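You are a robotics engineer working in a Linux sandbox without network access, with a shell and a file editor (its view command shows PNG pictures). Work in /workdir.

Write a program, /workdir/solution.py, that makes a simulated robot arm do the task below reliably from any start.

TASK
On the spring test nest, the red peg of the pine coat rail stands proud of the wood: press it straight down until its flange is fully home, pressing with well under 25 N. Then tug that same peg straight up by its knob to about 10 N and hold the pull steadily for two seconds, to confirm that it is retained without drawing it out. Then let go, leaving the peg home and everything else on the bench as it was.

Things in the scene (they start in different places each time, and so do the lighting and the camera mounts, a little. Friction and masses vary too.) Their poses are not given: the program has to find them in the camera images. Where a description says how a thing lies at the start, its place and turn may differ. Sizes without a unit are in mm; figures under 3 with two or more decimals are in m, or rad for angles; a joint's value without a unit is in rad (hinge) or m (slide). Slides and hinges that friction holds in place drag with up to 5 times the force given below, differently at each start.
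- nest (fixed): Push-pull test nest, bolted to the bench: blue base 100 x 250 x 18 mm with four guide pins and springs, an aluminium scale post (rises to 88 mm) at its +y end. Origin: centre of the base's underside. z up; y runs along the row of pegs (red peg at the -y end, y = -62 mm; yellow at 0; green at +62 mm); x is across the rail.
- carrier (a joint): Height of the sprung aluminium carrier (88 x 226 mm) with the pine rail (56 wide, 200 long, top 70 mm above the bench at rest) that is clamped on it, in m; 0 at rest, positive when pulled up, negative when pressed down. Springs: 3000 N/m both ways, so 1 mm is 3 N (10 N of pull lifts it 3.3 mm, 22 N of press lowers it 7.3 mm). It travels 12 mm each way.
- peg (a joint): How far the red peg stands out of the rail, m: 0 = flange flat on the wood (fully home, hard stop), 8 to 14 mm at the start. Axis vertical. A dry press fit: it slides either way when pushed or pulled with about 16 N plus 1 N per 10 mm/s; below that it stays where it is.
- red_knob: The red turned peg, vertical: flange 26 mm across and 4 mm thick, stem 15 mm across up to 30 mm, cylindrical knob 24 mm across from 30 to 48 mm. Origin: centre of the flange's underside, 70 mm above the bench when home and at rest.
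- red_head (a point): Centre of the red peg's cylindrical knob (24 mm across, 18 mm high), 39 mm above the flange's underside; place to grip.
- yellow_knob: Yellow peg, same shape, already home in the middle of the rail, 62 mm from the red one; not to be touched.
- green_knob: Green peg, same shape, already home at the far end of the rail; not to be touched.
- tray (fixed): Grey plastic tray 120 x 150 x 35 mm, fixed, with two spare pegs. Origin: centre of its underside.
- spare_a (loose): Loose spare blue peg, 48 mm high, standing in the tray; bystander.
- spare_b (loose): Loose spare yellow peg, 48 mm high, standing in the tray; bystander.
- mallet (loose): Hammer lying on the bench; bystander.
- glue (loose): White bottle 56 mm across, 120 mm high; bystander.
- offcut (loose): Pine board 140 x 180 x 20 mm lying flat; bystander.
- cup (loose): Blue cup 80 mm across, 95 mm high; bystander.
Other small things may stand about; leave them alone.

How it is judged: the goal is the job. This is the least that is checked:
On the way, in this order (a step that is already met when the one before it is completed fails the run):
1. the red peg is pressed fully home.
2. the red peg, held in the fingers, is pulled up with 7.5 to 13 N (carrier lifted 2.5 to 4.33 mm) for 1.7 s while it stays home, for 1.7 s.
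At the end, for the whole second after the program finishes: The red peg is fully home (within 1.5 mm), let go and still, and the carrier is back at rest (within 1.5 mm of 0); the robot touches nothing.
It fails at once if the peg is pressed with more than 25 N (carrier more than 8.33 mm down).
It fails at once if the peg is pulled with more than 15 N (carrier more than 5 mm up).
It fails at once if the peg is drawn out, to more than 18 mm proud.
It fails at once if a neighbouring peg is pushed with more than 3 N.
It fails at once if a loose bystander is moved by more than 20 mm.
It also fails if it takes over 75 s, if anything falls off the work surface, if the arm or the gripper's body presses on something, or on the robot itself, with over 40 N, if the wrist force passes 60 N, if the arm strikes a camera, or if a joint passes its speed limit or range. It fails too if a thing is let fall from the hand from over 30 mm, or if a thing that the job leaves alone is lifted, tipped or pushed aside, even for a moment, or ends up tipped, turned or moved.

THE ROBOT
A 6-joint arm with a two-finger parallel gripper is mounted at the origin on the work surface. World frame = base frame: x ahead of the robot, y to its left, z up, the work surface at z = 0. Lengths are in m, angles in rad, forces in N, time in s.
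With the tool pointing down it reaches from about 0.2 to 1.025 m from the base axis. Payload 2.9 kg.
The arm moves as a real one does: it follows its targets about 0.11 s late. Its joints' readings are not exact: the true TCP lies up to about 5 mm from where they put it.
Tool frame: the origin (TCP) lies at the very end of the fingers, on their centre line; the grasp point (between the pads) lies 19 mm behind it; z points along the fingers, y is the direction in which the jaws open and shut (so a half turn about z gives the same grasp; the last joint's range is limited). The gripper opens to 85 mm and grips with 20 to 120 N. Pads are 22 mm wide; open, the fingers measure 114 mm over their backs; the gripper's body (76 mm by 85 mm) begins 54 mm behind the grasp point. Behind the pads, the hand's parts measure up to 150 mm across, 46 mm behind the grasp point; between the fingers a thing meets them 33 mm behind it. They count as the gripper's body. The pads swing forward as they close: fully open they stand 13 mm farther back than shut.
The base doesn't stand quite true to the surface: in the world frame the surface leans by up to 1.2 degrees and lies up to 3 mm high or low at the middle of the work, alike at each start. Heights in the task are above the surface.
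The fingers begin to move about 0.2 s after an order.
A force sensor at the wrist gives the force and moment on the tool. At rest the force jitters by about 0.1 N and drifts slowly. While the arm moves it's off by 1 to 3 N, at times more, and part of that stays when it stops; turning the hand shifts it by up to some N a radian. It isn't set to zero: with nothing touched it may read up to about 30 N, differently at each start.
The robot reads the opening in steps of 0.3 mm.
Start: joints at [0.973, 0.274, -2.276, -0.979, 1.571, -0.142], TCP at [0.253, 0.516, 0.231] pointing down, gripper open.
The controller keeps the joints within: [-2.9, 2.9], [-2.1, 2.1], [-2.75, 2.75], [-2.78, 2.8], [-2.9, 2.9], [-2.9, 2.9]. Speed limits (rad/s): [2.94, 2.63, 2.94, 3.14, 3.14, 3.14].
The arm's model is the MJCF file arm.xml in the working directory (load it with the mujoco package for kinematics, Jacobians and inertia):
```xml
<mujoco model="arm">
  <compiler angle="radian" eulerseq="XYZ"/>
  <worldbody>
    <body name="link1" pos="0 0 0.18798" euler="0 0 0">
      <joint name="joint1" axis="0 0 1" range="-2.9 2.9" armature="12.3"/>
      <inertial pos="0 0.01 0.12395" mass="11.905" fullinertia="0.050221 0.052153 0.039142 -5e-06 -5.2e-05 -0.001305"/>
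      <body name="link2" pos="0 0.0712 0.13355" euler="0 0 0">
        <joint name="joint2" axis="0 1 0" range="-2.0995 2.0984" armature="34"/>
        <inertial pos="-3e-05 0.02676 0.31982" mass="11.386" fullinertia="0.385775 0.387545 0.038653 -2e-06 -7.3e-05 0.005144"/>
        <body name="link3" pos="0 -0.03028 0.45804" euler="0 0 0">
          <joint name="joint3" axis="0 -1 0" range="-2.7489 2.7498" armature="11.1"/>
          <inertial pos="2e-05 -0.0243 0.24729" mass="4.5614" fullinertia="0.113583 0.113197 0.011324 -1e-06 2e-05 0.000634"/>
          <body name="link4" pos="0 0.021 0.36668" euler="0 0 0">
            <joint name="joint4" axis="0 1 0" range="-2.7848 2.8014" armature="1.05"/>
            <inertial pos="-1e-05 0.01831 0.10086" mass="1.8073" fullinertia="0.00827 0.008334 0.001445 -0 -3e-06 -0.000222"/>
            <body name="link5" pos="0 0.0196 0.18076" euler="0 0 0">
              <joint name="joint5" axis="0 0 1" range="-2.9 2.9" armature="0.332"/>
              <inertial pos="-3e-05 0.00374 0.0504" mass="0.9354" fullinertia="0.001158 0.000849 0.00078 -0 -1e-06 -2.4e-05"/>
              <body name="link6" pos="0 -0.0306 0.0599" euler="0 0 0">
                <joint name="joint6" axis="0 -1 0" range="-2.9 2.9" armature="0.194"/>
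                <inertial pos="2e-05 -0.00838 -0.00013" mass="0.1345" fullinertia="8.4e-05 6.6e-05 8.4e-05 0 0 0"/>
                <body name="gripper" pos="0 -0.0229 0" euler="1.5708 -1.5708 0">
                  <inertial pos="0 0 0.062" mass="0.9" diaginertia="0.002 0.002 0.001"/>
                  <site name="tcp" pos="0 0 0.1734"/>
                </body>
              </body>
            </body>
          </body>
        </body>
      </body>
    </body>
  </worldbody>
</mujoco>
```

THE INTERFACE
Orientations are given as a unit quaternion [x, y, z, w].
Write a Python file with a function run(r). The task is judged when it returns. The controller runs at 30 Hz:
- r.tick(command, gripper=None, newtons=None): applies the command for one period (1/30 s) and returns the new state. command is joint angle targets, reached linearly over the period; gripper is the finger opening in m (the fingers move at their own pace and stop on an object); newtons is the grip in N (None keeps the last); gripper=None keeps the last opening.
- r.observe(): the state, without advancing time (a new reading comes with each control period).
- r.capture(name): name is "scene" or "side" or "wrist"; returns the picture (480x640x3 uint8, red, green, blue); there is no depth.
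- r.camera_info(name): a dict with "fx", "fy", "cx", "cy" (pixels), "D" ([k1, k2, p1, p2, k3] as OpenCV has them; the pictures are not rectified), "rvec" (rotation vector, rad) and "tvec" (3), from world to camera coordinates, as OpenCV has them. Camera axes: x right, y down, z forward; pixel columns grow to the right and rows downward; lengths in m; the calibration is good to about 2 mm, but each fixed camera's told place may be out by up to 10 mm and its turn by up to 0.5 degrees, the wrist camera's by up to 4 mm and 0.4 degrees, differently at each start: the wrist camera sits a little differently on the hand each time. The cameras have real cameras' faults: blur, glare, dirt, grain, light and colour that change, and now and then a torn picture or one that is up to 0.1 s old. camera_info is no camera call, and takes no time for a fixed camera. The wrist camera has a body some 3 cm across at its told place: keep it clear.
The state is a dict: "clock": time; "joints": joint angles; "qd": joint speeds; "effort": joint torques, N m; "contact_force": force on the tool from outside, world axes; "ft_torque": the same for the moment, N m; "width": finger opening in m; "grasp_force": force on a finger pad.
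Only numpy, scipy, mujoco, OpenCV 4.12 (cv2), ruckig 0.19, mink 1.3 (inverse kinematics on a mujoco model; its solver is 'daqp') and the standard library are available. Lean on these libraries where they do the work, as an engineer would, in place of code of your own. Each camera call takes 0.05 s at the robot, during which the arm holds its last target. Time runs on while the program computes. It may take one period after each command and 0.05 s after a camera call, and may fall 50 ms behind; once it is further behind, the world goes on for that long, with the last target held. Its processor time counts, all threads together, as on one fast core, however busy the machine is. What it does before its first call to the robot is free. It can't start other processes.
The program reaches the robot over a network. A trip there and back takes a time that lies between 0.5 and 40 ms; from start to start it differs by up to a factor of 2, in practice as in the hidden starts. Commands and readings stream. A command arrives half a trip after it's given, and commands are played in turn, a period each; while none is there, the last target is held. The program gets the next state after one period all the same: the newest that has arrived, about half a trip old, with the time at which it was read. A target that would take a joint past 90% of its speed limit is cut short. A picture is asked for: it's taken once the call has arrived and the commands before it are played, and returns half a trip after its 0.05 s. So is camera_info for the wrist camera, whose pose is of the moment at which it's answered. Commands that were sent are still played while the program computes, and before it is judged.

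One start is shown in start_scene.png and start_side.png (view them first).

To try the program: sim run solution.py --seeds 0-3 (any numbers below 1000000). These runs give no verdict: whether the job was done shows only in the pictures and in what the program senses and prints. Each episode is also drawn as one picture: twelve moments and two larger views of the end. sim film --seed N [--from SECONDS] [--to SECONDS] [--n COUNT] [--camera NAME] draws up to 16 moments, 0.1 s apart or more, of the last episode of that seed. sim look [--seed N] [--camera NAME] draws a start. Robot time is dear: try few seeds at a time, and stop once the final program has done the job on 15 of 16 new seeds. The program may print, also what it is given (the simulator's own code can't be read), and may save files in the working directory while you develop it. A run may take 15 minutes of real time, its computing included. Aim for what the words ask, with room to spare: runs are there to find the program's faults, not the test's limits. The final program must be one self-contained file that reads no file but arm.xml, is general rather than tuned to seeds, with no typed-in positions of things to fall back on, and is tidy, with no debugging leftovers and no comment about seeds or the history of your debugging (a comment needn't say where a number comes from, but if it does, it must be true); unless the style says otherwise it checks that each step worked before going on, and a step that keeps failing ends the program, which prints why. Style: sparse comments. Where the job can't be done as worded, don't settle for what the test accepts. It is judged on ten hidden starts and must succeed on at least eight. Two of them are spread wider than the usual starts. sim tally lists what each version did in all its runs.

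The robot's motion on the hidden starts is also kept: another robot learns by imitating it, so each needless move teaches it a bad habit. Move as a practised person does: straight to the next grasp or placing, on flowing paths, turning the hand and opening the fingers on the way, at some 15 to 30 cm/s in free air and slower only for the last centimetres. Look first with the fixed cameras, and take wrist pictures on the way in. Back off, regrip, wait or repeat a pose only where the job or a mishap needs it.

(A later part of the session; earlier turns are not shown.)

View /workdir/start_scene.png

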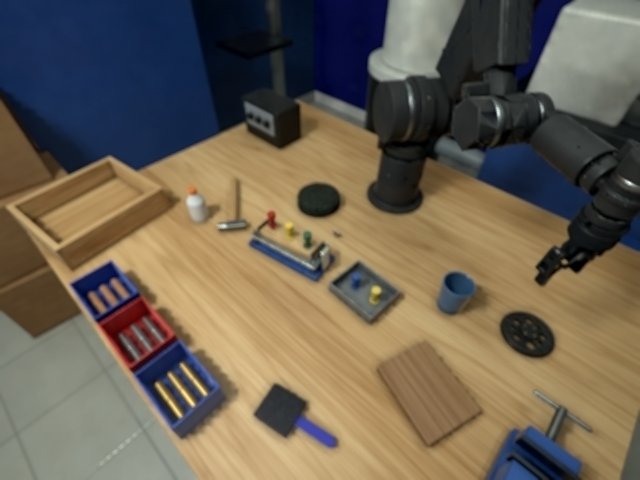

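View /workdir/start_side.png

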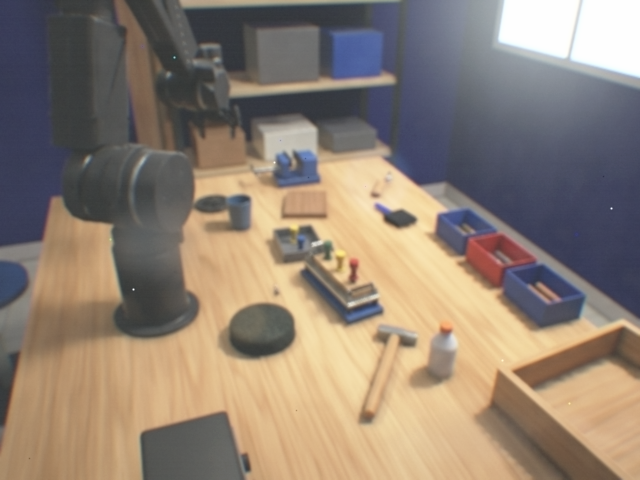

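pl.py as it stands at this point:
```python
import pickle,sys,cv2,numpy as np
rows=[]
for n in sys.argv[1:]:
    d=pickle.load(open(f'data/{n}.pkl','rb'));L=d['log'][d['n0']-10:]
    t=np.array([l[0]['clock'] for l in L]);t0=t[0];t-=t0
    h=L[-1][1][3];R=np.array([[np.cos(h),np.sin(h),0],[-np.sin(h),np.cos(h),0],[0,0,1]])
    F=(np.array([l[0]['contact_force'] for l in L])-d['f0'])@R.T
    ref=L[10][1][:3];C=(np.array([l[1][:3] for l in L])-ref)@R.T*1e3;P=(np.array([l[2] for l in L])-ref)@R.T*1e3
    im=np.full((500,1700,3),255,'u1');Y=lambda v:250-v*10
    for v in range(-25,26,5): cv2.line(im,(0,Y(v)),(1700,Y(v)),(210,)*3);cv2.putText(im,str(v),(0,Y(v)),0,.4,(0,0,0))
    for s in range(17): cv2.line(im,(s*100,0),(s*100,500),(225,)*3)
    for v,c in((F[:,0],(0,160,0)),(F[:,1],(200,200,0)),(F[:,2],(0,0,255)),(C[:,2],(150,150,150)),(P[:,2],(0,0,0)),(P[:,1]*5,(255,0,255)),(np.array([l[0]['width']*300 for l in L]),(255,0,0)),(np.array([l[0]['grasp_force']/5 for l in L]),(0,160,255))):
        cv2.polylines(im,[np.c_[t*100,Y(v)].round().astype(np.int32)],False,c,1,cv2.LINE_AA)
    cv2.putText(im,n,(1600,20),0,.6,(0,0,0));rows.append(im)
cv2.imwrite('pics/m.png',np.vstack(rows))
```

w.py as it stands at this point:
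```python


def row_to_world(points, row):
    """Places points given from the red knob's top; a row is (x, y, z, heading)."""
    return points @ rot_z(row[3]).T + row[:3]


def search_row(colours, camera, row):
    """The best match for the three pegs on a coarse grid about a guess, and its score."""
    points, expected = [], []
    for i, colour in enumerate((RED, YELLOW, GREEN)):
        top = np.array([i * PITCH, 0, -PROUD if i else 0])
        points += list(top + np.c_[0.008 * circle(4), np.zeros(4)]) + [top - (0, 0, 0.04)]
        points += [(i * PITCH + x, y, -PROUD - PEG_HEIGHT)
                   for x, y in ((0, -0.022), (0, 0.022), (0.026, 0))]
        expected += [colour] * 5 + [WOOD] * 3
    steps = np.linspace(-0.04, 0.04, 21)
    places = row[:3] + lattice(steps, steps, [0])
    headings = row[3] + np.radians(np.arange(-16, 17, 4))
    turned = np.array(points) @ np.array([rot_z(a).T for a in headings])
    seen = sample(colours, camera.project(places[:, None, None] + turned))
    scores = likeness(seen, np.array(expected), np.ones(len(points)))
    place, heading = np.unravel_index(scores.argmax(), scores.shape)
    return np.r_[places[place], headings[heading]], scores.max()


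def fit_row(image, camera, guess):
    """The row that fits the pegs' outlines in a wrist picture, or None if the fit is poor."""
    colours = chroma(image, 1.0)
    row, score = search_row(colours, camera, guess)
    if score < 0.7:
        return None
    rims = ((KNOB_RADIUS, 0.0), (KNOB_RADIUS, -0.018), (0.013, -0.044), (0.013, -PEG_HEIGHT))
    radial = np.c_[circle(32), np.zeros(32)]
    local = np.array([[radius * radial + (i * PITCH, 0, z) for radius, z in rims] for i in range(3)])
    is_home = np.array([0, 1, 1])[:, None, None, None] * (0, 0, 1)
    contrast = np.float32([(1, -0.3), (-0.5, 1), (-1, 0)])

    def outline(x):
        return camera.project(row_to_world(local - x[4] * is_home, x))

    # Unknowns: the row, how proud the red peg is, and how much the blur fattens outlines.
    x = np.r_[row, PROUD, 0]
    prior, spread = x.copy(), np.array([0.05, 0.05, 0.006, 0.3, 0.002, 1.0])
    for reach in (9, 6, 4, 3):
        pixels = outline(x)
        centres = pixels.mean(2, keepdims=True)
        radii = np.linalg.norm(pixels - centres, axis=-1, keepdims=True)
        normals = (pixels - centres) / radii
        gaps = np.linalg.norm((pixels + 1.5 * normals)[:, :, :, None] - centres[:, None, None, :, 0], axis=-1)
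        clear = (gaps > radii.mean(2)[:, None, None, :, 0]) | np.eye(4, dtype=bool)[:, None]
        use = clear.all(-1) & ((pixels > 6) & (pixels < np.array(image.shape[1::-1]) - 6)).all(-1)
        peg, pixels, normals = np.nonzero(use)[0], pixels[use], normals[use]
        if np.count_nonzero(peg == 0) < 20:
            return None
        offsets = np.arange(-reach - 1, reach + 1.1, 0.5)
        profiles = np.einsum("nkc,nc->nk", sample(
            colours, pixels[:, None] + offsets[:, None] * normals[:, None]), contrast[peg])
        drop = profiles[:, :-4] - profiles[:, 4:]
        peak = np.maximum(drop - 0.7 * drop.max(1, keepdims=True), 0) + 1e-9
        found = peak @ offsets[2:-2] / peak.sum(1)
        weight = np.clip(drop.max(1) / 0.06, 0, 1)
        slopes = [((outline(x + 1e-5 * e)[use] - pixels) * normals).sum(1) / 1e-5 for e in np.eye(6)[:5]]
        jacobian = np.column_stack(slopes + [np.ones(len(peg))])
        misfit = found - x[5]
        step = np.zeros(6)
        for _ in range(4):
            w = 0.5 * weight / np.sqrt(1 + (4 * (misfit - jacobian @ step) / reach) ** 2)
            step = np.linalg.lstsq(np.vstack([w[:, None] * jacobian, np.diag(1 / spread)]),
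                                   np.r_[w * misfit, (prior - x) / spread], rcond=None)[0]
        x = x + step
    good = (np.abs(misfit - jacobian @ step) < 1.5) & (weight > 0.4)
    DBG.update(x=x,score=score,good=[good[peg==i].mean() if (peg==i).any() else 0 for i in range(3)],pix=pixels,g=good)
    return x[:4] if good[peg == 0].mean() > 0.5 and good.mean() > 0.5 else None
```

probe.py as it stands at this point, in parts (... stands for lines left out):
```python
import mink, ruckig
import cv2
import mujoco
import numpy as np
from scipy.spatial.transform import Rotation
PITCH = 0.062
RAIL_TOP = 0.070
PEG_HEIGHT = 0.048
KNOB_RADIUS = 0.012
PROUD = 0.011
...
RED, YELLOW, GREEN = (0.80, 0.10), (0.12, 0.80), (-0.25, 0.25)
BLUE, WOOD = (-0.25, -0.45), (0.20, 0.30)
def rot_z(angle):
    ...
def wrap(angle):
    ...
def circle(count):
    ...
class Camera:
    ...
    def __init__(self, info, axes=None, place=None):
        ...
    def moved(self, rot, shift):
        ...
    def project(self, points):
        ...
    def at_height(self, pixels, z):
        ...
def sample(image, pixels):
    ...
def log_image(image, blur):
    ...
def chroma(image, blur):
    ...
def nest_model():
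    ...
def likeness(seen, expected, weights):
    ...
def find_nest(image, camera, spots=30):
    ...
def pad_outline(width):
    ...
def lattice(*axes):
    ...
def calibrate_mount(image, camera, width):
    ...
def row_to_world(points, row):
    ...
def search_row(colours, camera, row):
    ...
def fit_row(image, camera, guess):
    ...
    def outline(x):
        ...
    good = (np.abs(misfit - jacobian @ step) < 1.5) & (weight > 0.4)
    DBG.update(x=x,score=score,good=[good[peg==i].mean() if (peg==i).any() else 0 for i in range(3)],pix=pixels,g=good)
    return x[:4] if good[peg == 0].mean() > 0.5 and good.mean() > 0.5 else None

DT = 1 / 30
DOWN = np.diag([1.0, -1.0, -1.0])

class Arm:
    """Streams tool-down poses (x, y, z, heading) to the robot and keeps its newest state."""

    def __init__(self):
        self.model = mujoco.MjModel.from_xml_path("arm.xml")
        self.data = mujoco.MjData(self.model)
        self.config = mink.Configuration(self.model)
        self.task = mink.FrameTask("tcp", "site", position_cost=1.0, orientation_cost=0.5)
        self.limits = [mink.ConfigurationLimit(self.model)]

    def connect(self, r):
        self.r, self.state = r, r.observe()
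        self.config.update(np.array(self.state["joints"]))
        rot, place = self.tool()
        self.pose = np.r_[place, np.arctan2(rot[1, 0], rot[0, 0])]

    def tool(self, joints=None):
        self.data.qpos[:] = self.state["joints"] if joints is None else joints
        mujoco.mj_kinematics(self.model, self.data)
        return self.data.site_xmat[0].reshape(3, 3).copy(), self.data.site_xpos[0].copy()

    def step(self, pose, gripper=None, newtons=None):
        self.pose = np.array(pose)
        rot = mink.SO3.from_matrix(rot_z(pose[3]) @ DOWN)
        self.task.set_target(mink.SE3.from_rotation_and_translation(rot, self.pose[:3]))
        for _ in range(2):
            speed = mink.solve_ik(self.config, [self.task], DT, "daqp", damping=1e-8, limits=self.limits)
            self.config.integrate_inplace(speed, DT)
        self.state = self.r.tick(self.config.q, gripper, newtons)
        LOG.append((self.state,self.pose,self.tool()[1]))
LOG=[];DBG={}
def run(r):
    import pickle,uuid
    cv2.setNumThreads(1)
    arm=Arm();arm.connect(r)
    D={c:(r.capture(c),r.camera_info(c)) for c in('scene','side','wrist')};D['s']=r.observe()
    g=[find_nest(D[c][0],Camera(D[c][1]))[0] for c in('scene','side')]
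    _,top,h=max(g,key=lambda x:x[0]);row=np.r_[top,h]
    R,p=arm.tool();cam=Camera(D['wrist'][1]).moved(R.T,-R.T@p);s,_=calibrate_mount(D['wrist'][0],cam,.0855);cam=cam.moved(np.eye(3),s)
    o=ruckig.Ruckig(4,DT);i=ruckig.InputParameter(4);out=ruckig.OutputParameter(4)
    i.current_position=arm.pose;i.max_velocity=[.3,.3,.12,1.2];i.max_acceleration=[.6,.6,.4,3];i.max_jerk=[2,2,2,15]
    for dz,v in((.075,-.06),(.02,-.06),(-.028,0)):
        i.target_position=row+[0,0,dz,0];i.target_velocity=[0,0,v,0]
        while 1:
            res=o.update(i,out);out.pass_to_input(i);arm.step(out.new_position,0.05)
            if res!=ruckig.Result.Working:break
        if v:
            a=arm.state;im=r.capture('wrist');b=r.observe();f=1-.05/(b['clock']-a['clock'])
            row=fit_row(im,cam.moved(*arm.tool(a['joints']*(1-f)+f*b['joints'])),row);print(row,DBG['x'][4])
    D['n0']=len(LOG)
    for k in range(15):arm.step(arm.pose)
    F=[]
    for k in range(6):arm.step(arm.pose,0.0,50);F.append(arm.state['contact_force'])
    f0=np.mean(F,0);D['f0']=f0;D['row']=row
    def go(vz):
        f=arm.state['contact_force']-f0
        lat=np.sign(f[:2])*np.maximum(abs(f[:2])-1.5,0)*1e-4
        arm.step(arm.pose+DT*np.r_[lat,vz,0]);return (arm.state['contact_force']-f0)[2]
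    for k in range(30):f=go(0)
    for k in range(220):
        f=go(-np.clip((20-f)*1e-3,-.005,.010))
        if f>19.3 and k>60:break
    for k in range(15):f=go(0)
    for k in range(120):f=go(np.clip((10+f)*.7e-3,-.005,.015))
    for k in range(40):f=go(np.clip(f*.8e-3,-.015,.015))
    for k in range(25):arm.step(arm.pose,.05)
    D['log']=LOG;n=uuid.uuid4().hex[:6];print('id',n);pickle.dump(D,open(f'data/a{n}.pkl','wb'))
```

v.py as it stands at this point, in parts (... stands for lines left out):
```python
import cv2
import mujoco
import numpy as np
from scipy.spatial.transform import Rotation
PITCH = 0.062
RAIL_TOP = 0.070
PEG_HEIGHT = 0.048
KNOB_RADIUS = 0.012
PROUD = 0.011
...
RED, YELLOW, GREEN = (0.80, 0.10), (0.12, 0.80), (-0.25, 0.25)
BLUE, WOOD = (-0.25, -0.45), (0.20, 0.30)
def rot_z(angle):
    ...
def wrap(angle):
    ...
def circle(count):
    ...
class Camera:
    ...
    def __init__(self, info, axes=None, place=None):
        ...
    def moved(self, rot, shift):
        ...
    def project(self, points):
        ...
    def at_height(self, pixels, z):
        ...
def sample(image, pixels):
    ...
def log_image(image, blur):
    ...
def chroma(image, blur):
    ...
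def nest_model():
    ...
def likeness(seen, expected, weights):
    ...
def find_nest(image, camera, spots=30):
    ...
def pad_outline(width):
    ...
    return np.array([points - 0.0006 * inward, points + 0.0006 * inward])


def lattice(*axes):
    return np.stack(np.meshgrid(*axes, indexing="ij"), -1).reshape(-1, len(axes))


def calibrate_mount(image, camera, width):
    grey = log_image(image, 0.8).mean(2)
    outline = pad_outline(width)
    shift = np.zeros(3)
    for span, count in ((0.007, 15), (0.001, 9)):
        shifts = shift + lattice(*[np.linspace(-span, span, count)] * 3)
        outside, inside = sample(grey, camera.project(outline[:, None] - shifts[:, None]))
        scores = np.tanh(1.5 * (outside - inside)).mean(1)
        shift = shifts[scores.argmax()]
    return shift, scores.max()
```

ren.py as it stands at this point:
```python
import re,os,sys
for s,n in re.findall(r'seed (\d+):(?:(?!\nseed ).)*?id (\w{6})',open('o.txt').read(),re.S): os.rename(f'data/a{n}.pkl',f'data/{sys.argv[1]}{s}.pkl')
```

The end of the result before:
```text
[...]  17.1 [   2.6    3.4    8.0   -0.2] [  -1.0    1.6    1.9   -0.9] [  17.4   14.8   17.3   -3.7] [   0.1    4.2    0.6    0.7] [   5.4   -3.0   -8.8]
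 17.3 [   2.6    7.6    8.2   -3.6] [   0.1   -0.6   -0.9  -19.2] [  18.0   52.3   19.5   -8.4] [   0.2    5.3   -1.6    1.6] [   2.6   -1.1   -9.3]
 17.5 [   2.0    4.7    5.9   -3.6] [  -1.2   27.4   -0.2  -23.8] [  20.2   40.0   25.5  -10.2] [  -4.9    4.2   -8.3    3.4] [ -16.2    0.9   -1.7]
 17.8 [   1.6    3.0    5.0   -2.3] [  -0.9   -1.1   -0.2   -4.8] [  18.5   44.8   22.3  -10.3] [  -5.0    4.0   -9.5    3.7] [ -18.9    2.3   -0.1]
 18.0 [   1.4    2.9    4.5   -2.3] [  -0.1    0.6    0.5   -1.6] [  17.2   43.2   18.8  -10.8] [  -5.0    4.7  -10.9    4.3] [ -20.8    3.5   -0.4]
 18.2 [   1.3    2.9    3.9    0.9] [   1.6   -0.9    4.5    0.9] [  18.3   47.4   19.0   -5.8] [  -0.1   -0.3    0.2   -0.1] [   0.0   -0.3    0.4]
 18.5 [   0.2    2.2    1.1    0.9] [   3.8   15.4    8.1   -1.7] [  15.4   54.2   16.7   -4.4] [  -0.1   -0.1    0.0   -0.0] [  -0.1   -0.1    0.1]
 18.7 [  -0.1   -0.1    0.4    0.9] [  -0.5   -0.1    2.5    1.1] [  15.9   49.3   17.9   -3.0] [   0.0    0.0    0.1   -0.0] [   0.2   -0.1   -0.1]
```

```bash
cd /workdir; cat > build.py <<'E'
v=open('v.py').read(); w=open('w.py').read()
v=v[v.index('def rot_z'):]
w=w.replace("    DBG.update(x=x,score=score,good=[good[peg==i].mean() if (peg==i).any() else 0 for i in range(3)],pix=pixels,g=good)\n","")
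w=w.replace("return x[:4] if","return x[:5] if").replace("search_row(colours, camera, guess)","search_row(colours, camera, guess[:4])")
w=w.replace('''"""The row that fits the pegs' outlines in a wrist picture, or None if the fit is poor."""''','''"""(x, y, z, heading, proud) from the pegs' outlines in a wrist picture; None if they fit badly."""''')
head='''"""Press the red peg home, then tug it to confirm that it is retained."""
import cv2
import mink
import mujoco
import numpy as np
import ruckig
from scipy.spatial.transform import Rotation

DT = 1 / 30

PITCH = 0.062
RAIL_TOP = 0.070
PEG_HEIGHT = 0.048
KNOB_RADIUS = 0.012
PROUD = 0.011
SPRING = 3000.0

OPENING = 0.050
GRIP = 50.0
GRIP_DEPTH = 0.027  # fingertips below the knob's top
PRESS_FORCES = (20.0, 22.0)  # the second is only for a peg that stalls short of home
PULL_FORCE = 10.0
PULL_TIME = 2.1

# Dry friction (N m) and servo stiffness (N m/rad) of joints 2 to 4, estimated from logged torques.
PITCH_JOINTS = slice(1, 4)
FRICTION = np.array([47.0, 15.0, 6.3])
STIFFNESS = np.array([8500.0, 3800.0, 1500.0])

# Log colour ratios (red/green, green/blue).
RED, YELLOW, GREEN = (0.80, 0.10), (0.12, 0.80), (-0.25, 0.25)
BLUE, WOOD = (-0.25, -0.45), (0.20, 0.30)


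class Failure(Exception):
    pass


'''
tail='''

class Arm:
    """Streams tool-down poses (x, y, z, heading) to the robot and keeps its newest state."""

    def __init__(self, r):
        self.model = mujoco.MjModel.from_xml_path("arm.xml")
        self.data = mujoco.MjData(self.model)
        self.config = mink.Configuration(self.model)
        # Close to the base the elbow runs out of range; the hand then leans a little instead.
        self.task = mink.FrameTask("tcp", "site", position_cost=1.0, orientation_cost=0.02)
        self.limits = [mink.ConfigurationLimit(self.model, min_distance_from_limits=0.04)]
        self.r, self.state = r, r.observe()
        self.config.update(np.array(self.state["joints"]))
        rot, place = self.tool()
        self.pose = np.r_[place, np.arctan2(rot[1, 0], rot[0, 0])]
        self.velocity = np.zeros(4)
        self.trim = np.zeros(6)

    def tool(self, joints=None):
        self.data.qpos[:] = self.state["joints"] if joints is None else joints
        mujoco.mj_forward(self.model, self.data)
        return self.data.site_xmat[0].reshape(3, 3).copy(), self.data.site_xpos[0].copy()

    def statics(self):
        """The tool's Jacobian and the joint torques left over after gravity."""
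        self.tool()
        jacobian = np.zeros((6, 6))
        mujoco.mj_jacSite(self.model, self.data, jacobian[:3], jacobian[3:], 0)
        return jacobian, self.state["effort"] - self.data.qfrc_bias

    def step(self, pose, opening=None, newtons=None):
        self.pose = np.array(pose)
        rot = mink.SO3.from_matrix(rot_z(pose[3]) @ np.diag([1.0, -1.0, -1.0]))
        self.task.set_target(mink.SE3.from_rotation_and_translation(rot, self.pose[:3]))
        for _ in range(2):
            speed = mink.solve_ik(self.config, [self.task], DT, "daqp", damping=1e-10, limits=self.limits)
            self.config.integrate_inplace(speed, DT)
        self.state = self.r.tick(self.config.q + self.trim, opening, newtons)

    def move(self, goal, sink=0.0, opening=None, guard=None):
        """Sweeps round the base to a pose, and passes through it downward at `sink` m/s."""
        start, end = (np.array([np.hypot(p[0], p[1]), np.arctan2(p[1], p[0]), p[2], p[3]])
                      for p in (self.pose, goal))
        # The heading is planned relative to the bearing, within the last joint's range.
        start[3] -= start[1]
        end[3] = np.clip(wrap(end[3] - end[1]), -2.8, 2.8)
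        radius = max(start[0], end[0])
        planner, plan, point = ruckig.Ruckig(4, DT), ruckig.InputParameter(4), ruckig.OutputParameter(4)
        plan.current_position, plan.current_velocity = start, self.velocity
        plan.target_position, plan.target_velocity = end, [0, 0, -sink, 0]
        plan.max_velocity = [0.2, 0.29 / radius, 0.16, 1.5]
        plan.max_acceleration = [0.6, 0.6 / radius, 0.5, 3.0]
        plan.max_jerk = [2.5, 2.5 / radius, 2.5, 15.0]
        unloaded = np.array(self.state["contact_force"])
        result = ruckig.Result.Working
        while result == ruckig.Result.Working:
            result = planner.update(plan, point)
            point.pass_to_input(plan)
            reach, bearing, z, turn = point.new_position
            self.velocity = np.array(point.new_velocity)
            self.trim *= 0.85
            self.step([reach * np.cos(bearing), reach * np.sin(bearing), z, bearing + turn], opening)
            if guard and np.linalg.norm(self.state["contact_force"] - unloaded) > guard:
                self.velocity = np.zeros(4)
                return False
        return True

    def wrist_picture(self, mount):
        """A wrist picture and the camera as it stood when the exposure began."""
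        before = self.state
        image = self.r.capture("wrist")
        self.state = after = self.r.observe()
        back = 0.05 / max(after["clock"] - before["clock"], 0.05)
        joints = back * np.array(before["joints"]) + (1 - back) * np.array(after["joints"])
        return image, mount.moved(*self.tool(joints))


class Hold:
    """Vertical force control of the gripped peg. Forces are positive when pressing."""

    def __init__(self, arm, zero):
        self.arm, self.zero = arm, zero
        self.origin = self.level()

    def force(self):
        return self.arm.state["contact_force"] - self.zero

    def level(self):
        """The hand's height with the springs' give taken out; it changes only if something slides."""
        return self.arm.tool()[1][2] + self.force()[2] / SPRING

    def slid(self):
        return self.origin - self.level()

    def take_up_friction(self, direction):
        """Loads the joints to the brink of moving, so that they set off together and straight."""
        jacobian, torque = self.arm.statics()
        rates = np.linalg.solve(jacobian, [0, 0, direction, 0, 0, 0])[PITCH_JOINTS]
        carried = (torque + self.force() @ jacobian[:3])[PITCH_JOINTS]
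        self.arm.trim[PITCH_JOINTS] += (0.9 * FRICTION * np.sign(rates) - carried) / STIFFNESS

    def step(self, speed):
        force = self.force()
        if not -14 < force[2] < 24 or np.hypot(*force[:2]) > 45:
            raise Failure(f"the force on the peg got out of hand: {force.round(1)} N")
        if speed:
            # The wrist gives way to side loads.
            lever = self.arm.statics()[0][:2, 3]
            self.arm.trim[3] += 3 * DT * (force[:2] @ lever) / STIFFNESS[2]
        self.arm.step(self.arm.pose + (0, 0, speed * DT, 0))

    def load(self, target, gain, tolerance, dwell=1, timeout=5.0):
        """Moves one way until the force has been at the target for `dwell` periods."""
        direction = np.sign(self.force()[2] - target)
        self.take_up_friction(direction)
        count = 0
        for _ in range(round(timeout / DT)):
            short = direction * (self.force()[2] - target)
            count = count + 1 if short < tolerance else 0
            if count >= dwell:
                return
            if self.slid() > 0.019 or self.slid() < -0.003:
                raise Failure("the knob slips in the fingers or the peg is coming out")
            self.step(direction * np.clip(gain * short, 0, 0.018))
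        raise Failure(f"the force did not reach {target:.0f} N")


def locate_nest(r):
    """The row (x, y, z of the red knob's top, heading) from the fixed cameras."""
    for needed in (1.45, 1.45, 1.35, 1.3):
        views = [find_nest(r.capture(name), Camera(r.camera_info(name))) for name in ("scene", "side")]
        found = [(score + 0.55, np.r_[top, heading]) for view in views for score, top, heading in view]
        for score, top, heading in views[0]:
            for score2, top2, heading2 in views[1]:
                turn = wrap(heading2 - heading)
                if np.linalg.norm(top - top2) < 0.05 and abs(turn) < 0.35:
                    found.append((score + score2, np.r_[(top + top2) / 2, heading + turn / 2]))
        score, row = max(found, key=lambda guess: guess[0], default=(0, None))
        if score > needed:
            return row
    raise Failure("the fixed cameras do not show the nest")


def find_mount(arm):
    """The wrist camera in the tool frame, corrected by where two pictures show the open fingers."""
    rot, place = arm.tool()
    told = Camera(arm.r.camera_info("wrist")).moved(rot.T, -rot.T @ place)
    shifts = []
    for _ in range(6):
        shift, score = mount_shift(arm.r.capture("wrist"), told, arm.state["width"])
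        if score < 0.3:
            continue
        for other in shifts:
            if np.all(np.abs(shift - other) < (0.002, 0.0008, 0.002)):
                return told.moved(np.eye(3), (shift + other) / 2)
        shifts.append(shift)
    raise Failure("the wrist camera does not show the fingers")


def approach(arm, mount, row):
    """Comes down over the red peg, taking wrist pictures until two agree on where it is."""
    fits = []
    for height, sink in [(0.075, 0.07), (0.028, 0.07)] + [(0.016, 0.0)] * 4:
        arm.move(row[:4] + (0, 0, height, 0), sink, OPENING)
        fit = fit_row(*arm.wrist_picture(mount), row)
        if fit is None:
            continue
        row = fit
        for other in fits:
            if np.linalg.norm(fit[:2] - other[:2]) < 0.003:
                # A stale picture taken on the way down makes the peg seem too low.
                row[2] = max(fit[2], other[2])
                return row
        fits.append(fit)
    raise Failure("the wrist camera cannot place the red peg")


def close_on_knob(arm):
    """Closes the fingers, zeroing the force sensor just before they touch. None if they miss."""
    free, held = [arm.state["contact_force"]], 0
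    for _ in range(45):
        arm.step(arm.pose, 0.0, GRIP)
        if arm.state["width"] > 0.031:
            free.append(arm.state["contact_force"])
        held = held + 1 if arm.state["grasp_force"] > 0.6 * GRIP else 0
        if held >= 4:
            break
    if held >= 4 and abs(arm.state["width"] - 2 * KNOB_RADIUS) < 0.005:
        return Hold(arm, np.median(free[-5:], axis=0))
    return None


def let_go(arm):
    for _ in range(30):
        arm.step(arm.pose, OPENING)
        if arm.state["width"] > 0.032:
            break
    else:
        raise Failure("the fingers do not open")
    arm.move(arm.pose + (0, 0, 0.075, 0))


def grasp(arm, mount, row):
    for _ in range(3):
        row = approach(arm, mount, row)
        hold = arm.move(row[:4] - (0, 0, GRIP_DEPTH, 0), guard=12.0) and close_on_knob(arm)
        if hold:
            return hold, row[4]
        let_go(arm)
    raise Failure("could not grip the red knob")


def press(hold, proud):
    """Home is where the force climbs past the sliding force after the expected travel."""
    for force in PRESS_FORCES:
        hold.load(force, gain=0.0014, tolerance=1.0, dwell=4, timeout=10.0)
        if hold.slid() > max(proud - 0.003, 0.006):
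            print(f"pressed home: slid {1000 * hold.slid():.1f} mm, seated at {hold.force()[2]:.1f} N")
            return
    raise Failure(f"the peg stalls after {1000 * hold.slid():.1f} mm of about {1000 * proud:.0f} mm")


def tug(hold):
    home = hold.slid()
    hold.load(-PULL_FORCE, gain=0.0009, tolerance=1.0)
    pulls = []
    for _ in range(round(3 * PULL_TIME / DT)):
        pull = -hold.force()[2]
        if home - hold.slid() > 0.0015:
            raise Failure("the peg is not retained, or slips in the fingers")
        pulls = pulls + [pull] if abs(pull - PULL_FORCE) < 1.5 else []
        if len(pulls) * DT > PULL_TIME:
            print(f"retained: pulled with {min(pulls):.1f} to {max(pulls):.1f} N for {PULL_TIME} s")
            return
        error = PULL_FORCE - pull
        hold.step(0.0009 * error if abs(error) > 0.5 else 0.0)
    raise Failure("the pull did not stay steady")


def run(r):
    cv2.setNumThreads(1)
    arm = Arm(r)
    try:
        row = locate_nest(r)
        hold, proud = grasp(arm, find_mount(arm), row)
        try:
            press(hold, proud)
            tug(hold)
            hold.load(0.0, gain=0.0011, tolerance=2.5)
        finally:
            let_go(arm)
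    except Failure as failure:
        print("stopped:", failure)
'''
v=v.replace('def calibrate_mount(image, camera, width):\n','def mount_shift(image, camera, width):\n    """The shift of the camera on the hand that best lines up the pads\' edges, and its score."""\n')
open('solution.py','w').write(head+v+w+tail)
E
python build.py
cat > dbg.py <<'E'

LOG=[];D={'pics':[],'fits':[]}
_step=Arm.step
def _s(self,*a,**k):
    _step(self,*a,**k);LOG.append((self.state,self.pose,self.tool()[1],self.trim.copy()))
Arm.step=_s
_c=close_on_knob
def close_on_knob(arm):
    D['n0']=len(LOG);h=_c(arm);D['f0']=h.zero if h else 0;return h
_f=fit_row
def fit_row(im,cam,g):
    x=_f(im,cam,g);D['fits'].append((im,cam.__dict__,g.copy()));print('fit',None if x is None else (x*[1e3,1e3,1e3,57.3,1e3]).round(1),'guess',(g[:4]*[1e3,1e3,1e3,57.3]).round(0));return x
_m=mount_shift
def mount_shift(*a):
    x=_m(*a);print('mount',x[0]*1e3,round(x[1],2));return x
_run=run
def run(r):
    import pickle,uuid
    np.set_printoptions(suppress=True,precision=2)
    _run(r)
    D['log']=LOG;n=uuid.uuid4().hex[:6];print('id',n);pickle.dump(D,open(f'data/a{n}.pkl','wb'))
E
cat solution.py dbg.py > probe.py; sim run probe.py --seeds 0-2 | tee o.txt; python ren.py g; python pl.py g0 g1 g2
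```

View /workdir/pics/m.png

```text
seed 0: ran (13.76 s, 0.14 s of it while the program computed)
  peaks (forces smoothed over 0.04 s; joint_speed as a share of its limit): {'wrist_N': 20.03, 'joint_speed': 0.27}
  printed:
    mount [ 2.25 -2.    1.75] 0.72
    mount [ 2.25 -2.    1.75] 0.72
    fit [445.5 140.4 126.7  86.4  11.2] guess [439. 129. 129.  88.]
    fit [445.8 140.3 126.7  86.4  10.9] guess [446. 140. 127.  86.]
    pressed home: slid 11.2 mm, seated at 19.9 N
    retained: pulled with 9.1 to 9.8 N for 2.1 s
    id 30c6e2
seed 1: ran (15.8 s, 0.12 s of it while the program computed)
  peaks (forces smoothed over 0.04 s; joint_speed as a share of its limit): {'wrist_N': 19.85, 'joint_speed': 0.19}
  printed:
    mount [1.75 2.   0.75] 0.82
    mount [1.75 2.   0.75] 0.82
    fit [ 553.7 -333.5  123.   111.7   10.7] guess [ 553. -344.  129.  112.]
    fit [ 553.6 -333.2  121.8  111.8   10.4] guess [ 554. -334.  123.  112.]
    pressed home: slid 10.5 mm, seated at 19.9 N
    retained: pulled with 9.1 to 10.0 N for 2.1 s
    id 532ac0
seed 2: ran (14.42 s, 0.12 s of it while the program computed)
  peaks (forces smoothed over 0.04 s; joint_speed as a share of its limit): {'wrist_N': 19.79, 'joint_speed': 0.17}
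  printed:
    mount [ 3.   -1.25 -0.5 ] 0.74
    mount [ 3.   -1.25 -0.5 ] 0.74
    fit [596.9  49.6 123.5  80.1  11.9] guess [605.  61. 129.  82.]
    fit [597.6  50.  124.4  80.4  11.4] guess [597.  50. 123.  80.]
    pressed home: slid 12.0 mm, seated at 19.9 N
    retained: pulled with 9.1 to 10.0 N for 2.1 s
    id e47550
seed 0 drawn, picture: /workdir/pics/film_36_0.png
seed 1 drawn, picture: /workdir/pics/film_36_1.png
seed 2 drawn, picture: /workdir/pics/film_36_2.png
3 run
```

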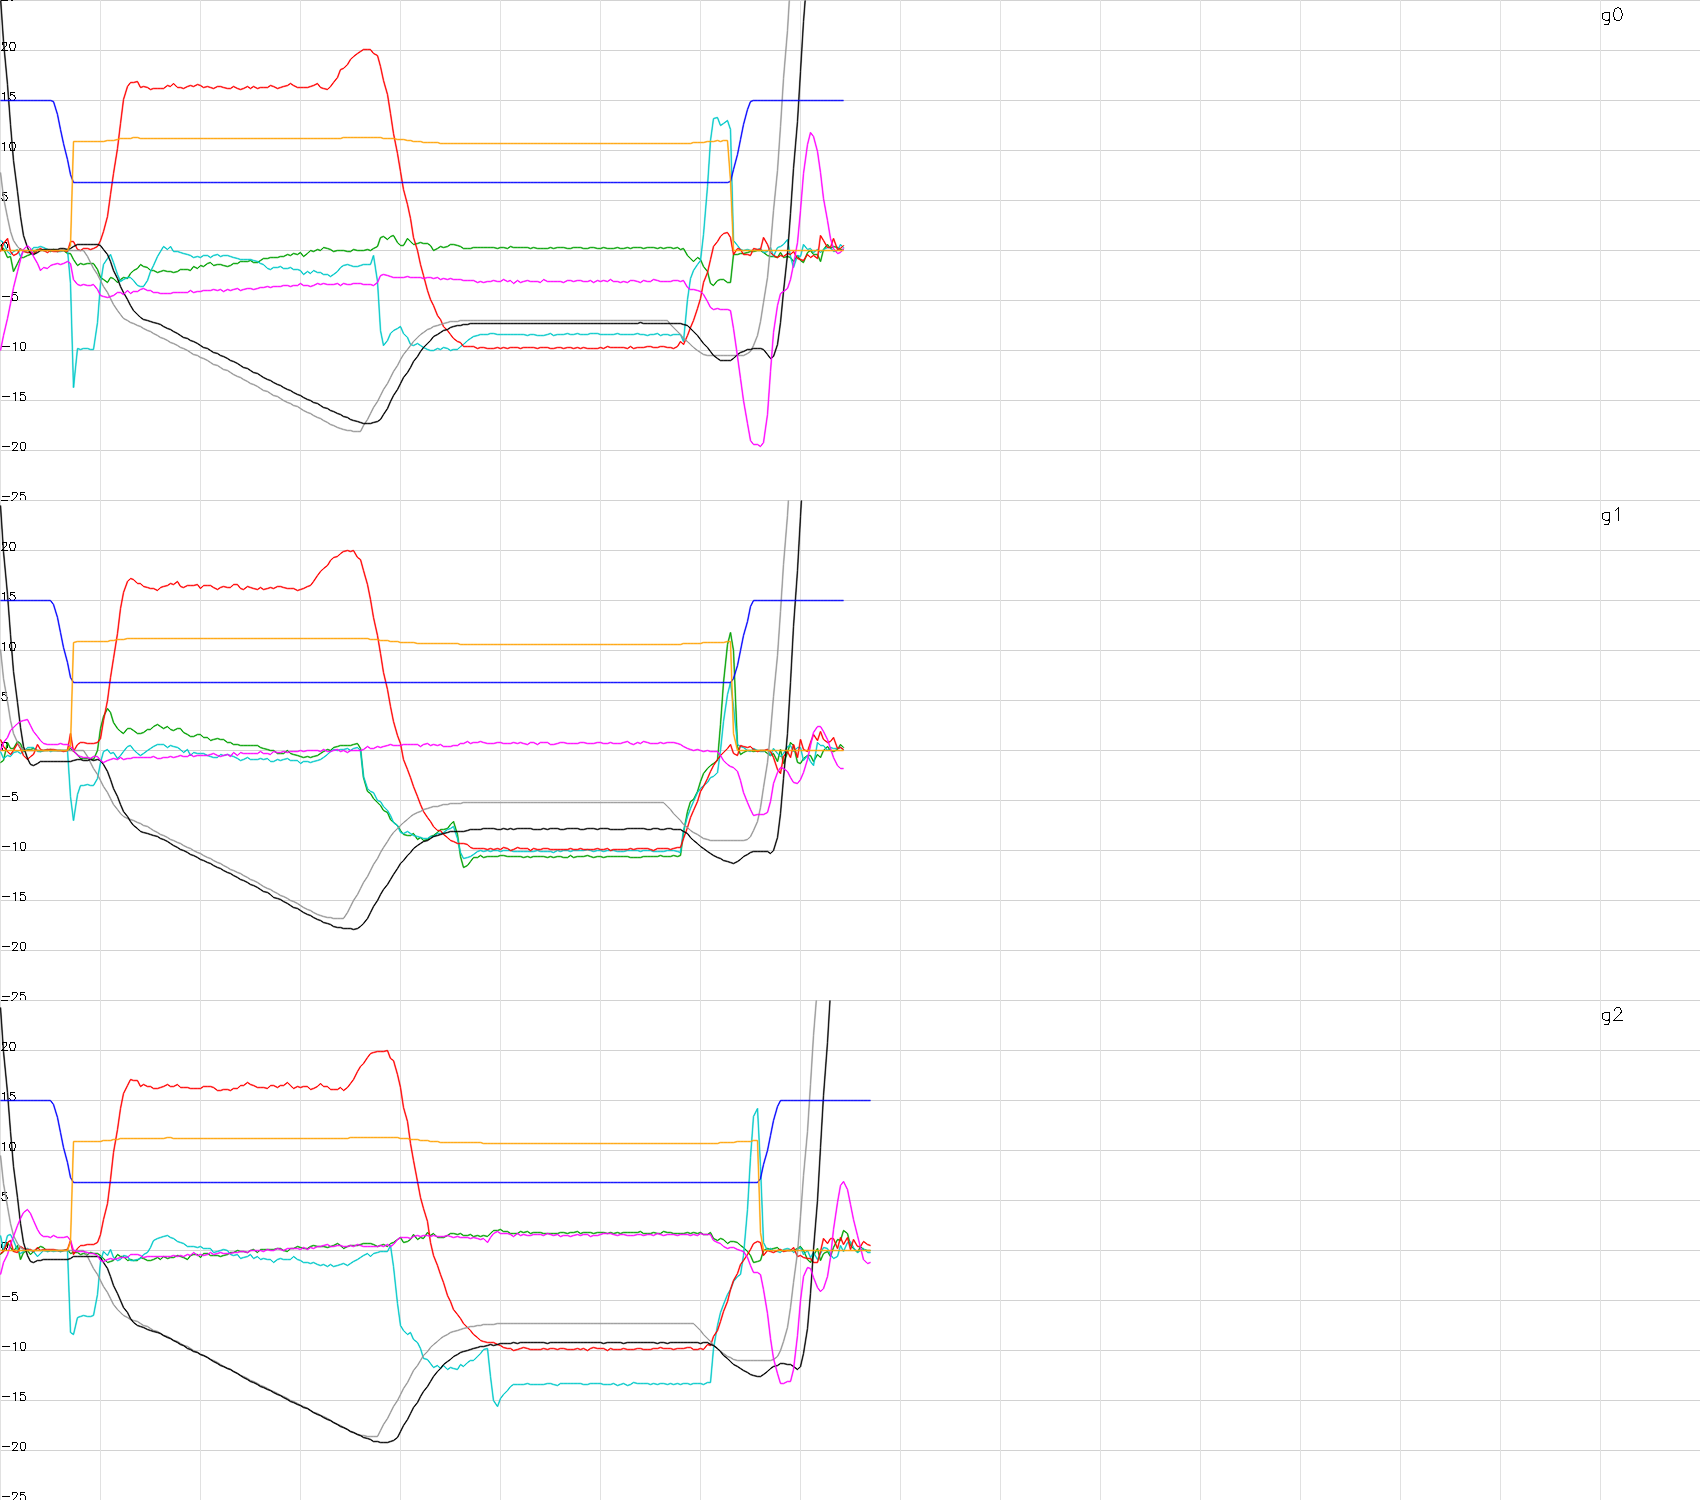

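```bash
cd /workdir; python - <<'E'
s=open('build.py').read()
s=s.replace("# Dry friction (N m) and servo stiffness (N m/rad) of joints 2 to 4, estimated from logged torques.","# Dry friction to take up (N m) and servo stiffness (N m/rad) of joints 2 to 4.")
s=s.replace("[47.0, 15.0, 6.3]","[50.0, 15.0, 4.5]").replace("0.9 * FRICTION","FRICTION").replace("+= 3 * DT","+= 4 * DT")
s=s.replace('''            hold.load(0.0, gain=0.0011, tolerance=2.5)
        finally:
''','''        finally:
            with suppress(Failure):
                hold.load(0.0, gain=0.0011, tolerance=2.5)
''').replace('"""\nimport cv2','"""\nfrom contextlib import suppress\n\nimport cv2')
open('build.py','w').write(s)
E
python build.py; cat solution.py dbg.py > probe.py; sim run probe.py --seeds 3-5 | tee o.txt; python ren.py g; python pl.py g3 g4 g5
python - <<'E'
import pickle,numpy as np
L=pickle.load(open('data/g3.pkl','rb'));n=L['n0'];L=L['log']
for k in range(0,n+6,3): print(round(L[k][0]['clock'],2),(L[k][2]*1e3).round(),round(100*np.linalg.norm(L[k+1][2]-L[k][2])/(L[k+1][0]['clock']-L[k][0]['clock'])))
E
```

View /workdir/pics/m.png

View /workdir/pics/film_36_1.png

```text
seed 3: ran (15.09 s, 0.15 s of it while the program computed)
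  peaks (forces smoothed over 0.04 s; joint_speed as a share of its limit): {'wrist_N': 20.49, 'joint_speed': 0.23}
  printed:
    mount [-0.25 -1.    2.  ] 0.78
    mount [-0.25 -1.    2.  ] 0.78
    fit [ 477.4 -151.1  126.6  107.8   10.4] guess [ 477. -167.  129.  106.]
    fit [ 477.5 -151.1  125.6  107.7   10.3] guess [ 477. -151.  127.  108.]
    pressed home: slid 11.9 mm, seated at 20.1 N
    retained: pulled with 9.0 to 9.9 N for 2.1 s
    id 450f3d
seed 4: ran (14.37 s, 0.12 s of it while the program computed)
  peaks (forces smoothed over 0.04 s; joint_speed as a share of its limit): {'wrist_N': 20.3, 'joint_speed': 0.26}
  printed:
    mount [-0.5  -0.75 -2.75] 0.71
    mount [-0.5  -0.75 -2.75] 0.71
    fit [468.2  78.3 125.8  59.7  12.7] guess [466.  78. 129.  60.]
    fit [469.2  78.4 126.   60.   11.7] guess [468.  78. 126.  60.]
    pressed home: slid 13.5 mm, seated at 20.1 N
    retained: pulled with 9.1 to 10.3 N for 2.1 s
    id 7c65a3
seed 5: ran (15.67 s, 0.12 s of it while the program computed)
  peaks (forces smoothed over 0.04 s; joint_speed as a share of its limit): {'wrist_N': 19.77, 'joint_speed': 0.15}
  printed:
    mount [-2.75 -1.5  -1.75] 0.72
    mount [-2.75 -1.5  -1.75] 0.72
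    fit [ 570.7 -294.   120.6   65.    12. ] guess [ 579. -290.  129.   68.]
    fit [ 571.1 -293.8  120.4   65.4   11. ] guess [ 571. -294.  121.   65.]
    pressed home: slid 10.9 mm, seated at 19.8 N
    retained: pulled with 9.0 to 9.9 N for 2.1 s
    id c33cb8
seed 3 drawn, picture: /workdir/pics/film_39_3.png
seed 4 drawn, picture: /workdir/pics/film_39_4.png
seed 5 drawn, picture: /workdir/pics/film_39_5.png
3 run
0.47 [253. 516. 231.] 0
0.57 [253. 516. 231.] 0
0.68 [253. 516. 231.] 1
0.78 [255. 514. 231.] 7
0.88 [260. 508. 228.] 12
0.97 [272. 499. 227.] 18
1.07 [288. 488. 227.] 24
1.18 [308. 473. 227.] 27
1.27 [330. 456. 226.] 29
1.38 [351. 437. 226.] 28
1.48 [372. 417. 225.] 28
1.57 [391. 396. 225.] 28
1.68 [409. 375. 224.] 28
1.77 [426. 352. 224.] 28
1.88 [441. 329. 224.] 28
1.98 [456. 305. 223.] 28
2.08 [469. 281. 223.] 28
2.17 [480. 256. 222.] 28
2.27 [491. 231. 222.] 28
2.38 [500. 205. 221.] 27
2.48 [508. 179. 221.] 27
2.58 [514. 152. 220.] 27
2.67 [519. 125. 220.] 27
2.77 [523.  99. 220.] 27
2.88 [525.  72. 219.] 27
2.98 [526.  45. 219.] 27
3.08 [526.  19. 218.] 27
3.17 [524.  -8. 218.] 26
3.27 [521. -34. 217.] 26
3.38 [517. -60. 217.] 26
3.48 [511. -86. 216.] 26
3.58 [ 504. -110.  216.] 24
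3.67 [ 497. -132.  216.] 19
3.77 [ 490. -148.  215.] 14
3.88 [ 485. -159.  215.] 9
3.98 [ 481. -165.  214.] 4
4.08 [ 479. -167.  214.] 6
4.24 [ 477. -166.  203.] 6
4.34 [ 478. -167.  198.] 7
4.44 [ 477. -166.  190.] 10
4.54 [ 477. -163.  180.] 10
4.64 [ 477. -158.  172.] 10
4.74 [ 477. -155.  163.] 8
4.91 [ 476. -153.  151.] 2
5.01 [ 478. -153.  149.] 5
5.11 [ 479. -153.  142.] 11
5.21 [ 479. -153.  130.] 13
5.31 [ 478. -153.  117.] 12
5.41 [ 477. -152.  106.] 8
5.51 [ 477. -152.  100.] 2
5.61 [ 477. -152.   99.] 1
5.71 [ 477. -151.   99.] 0
```

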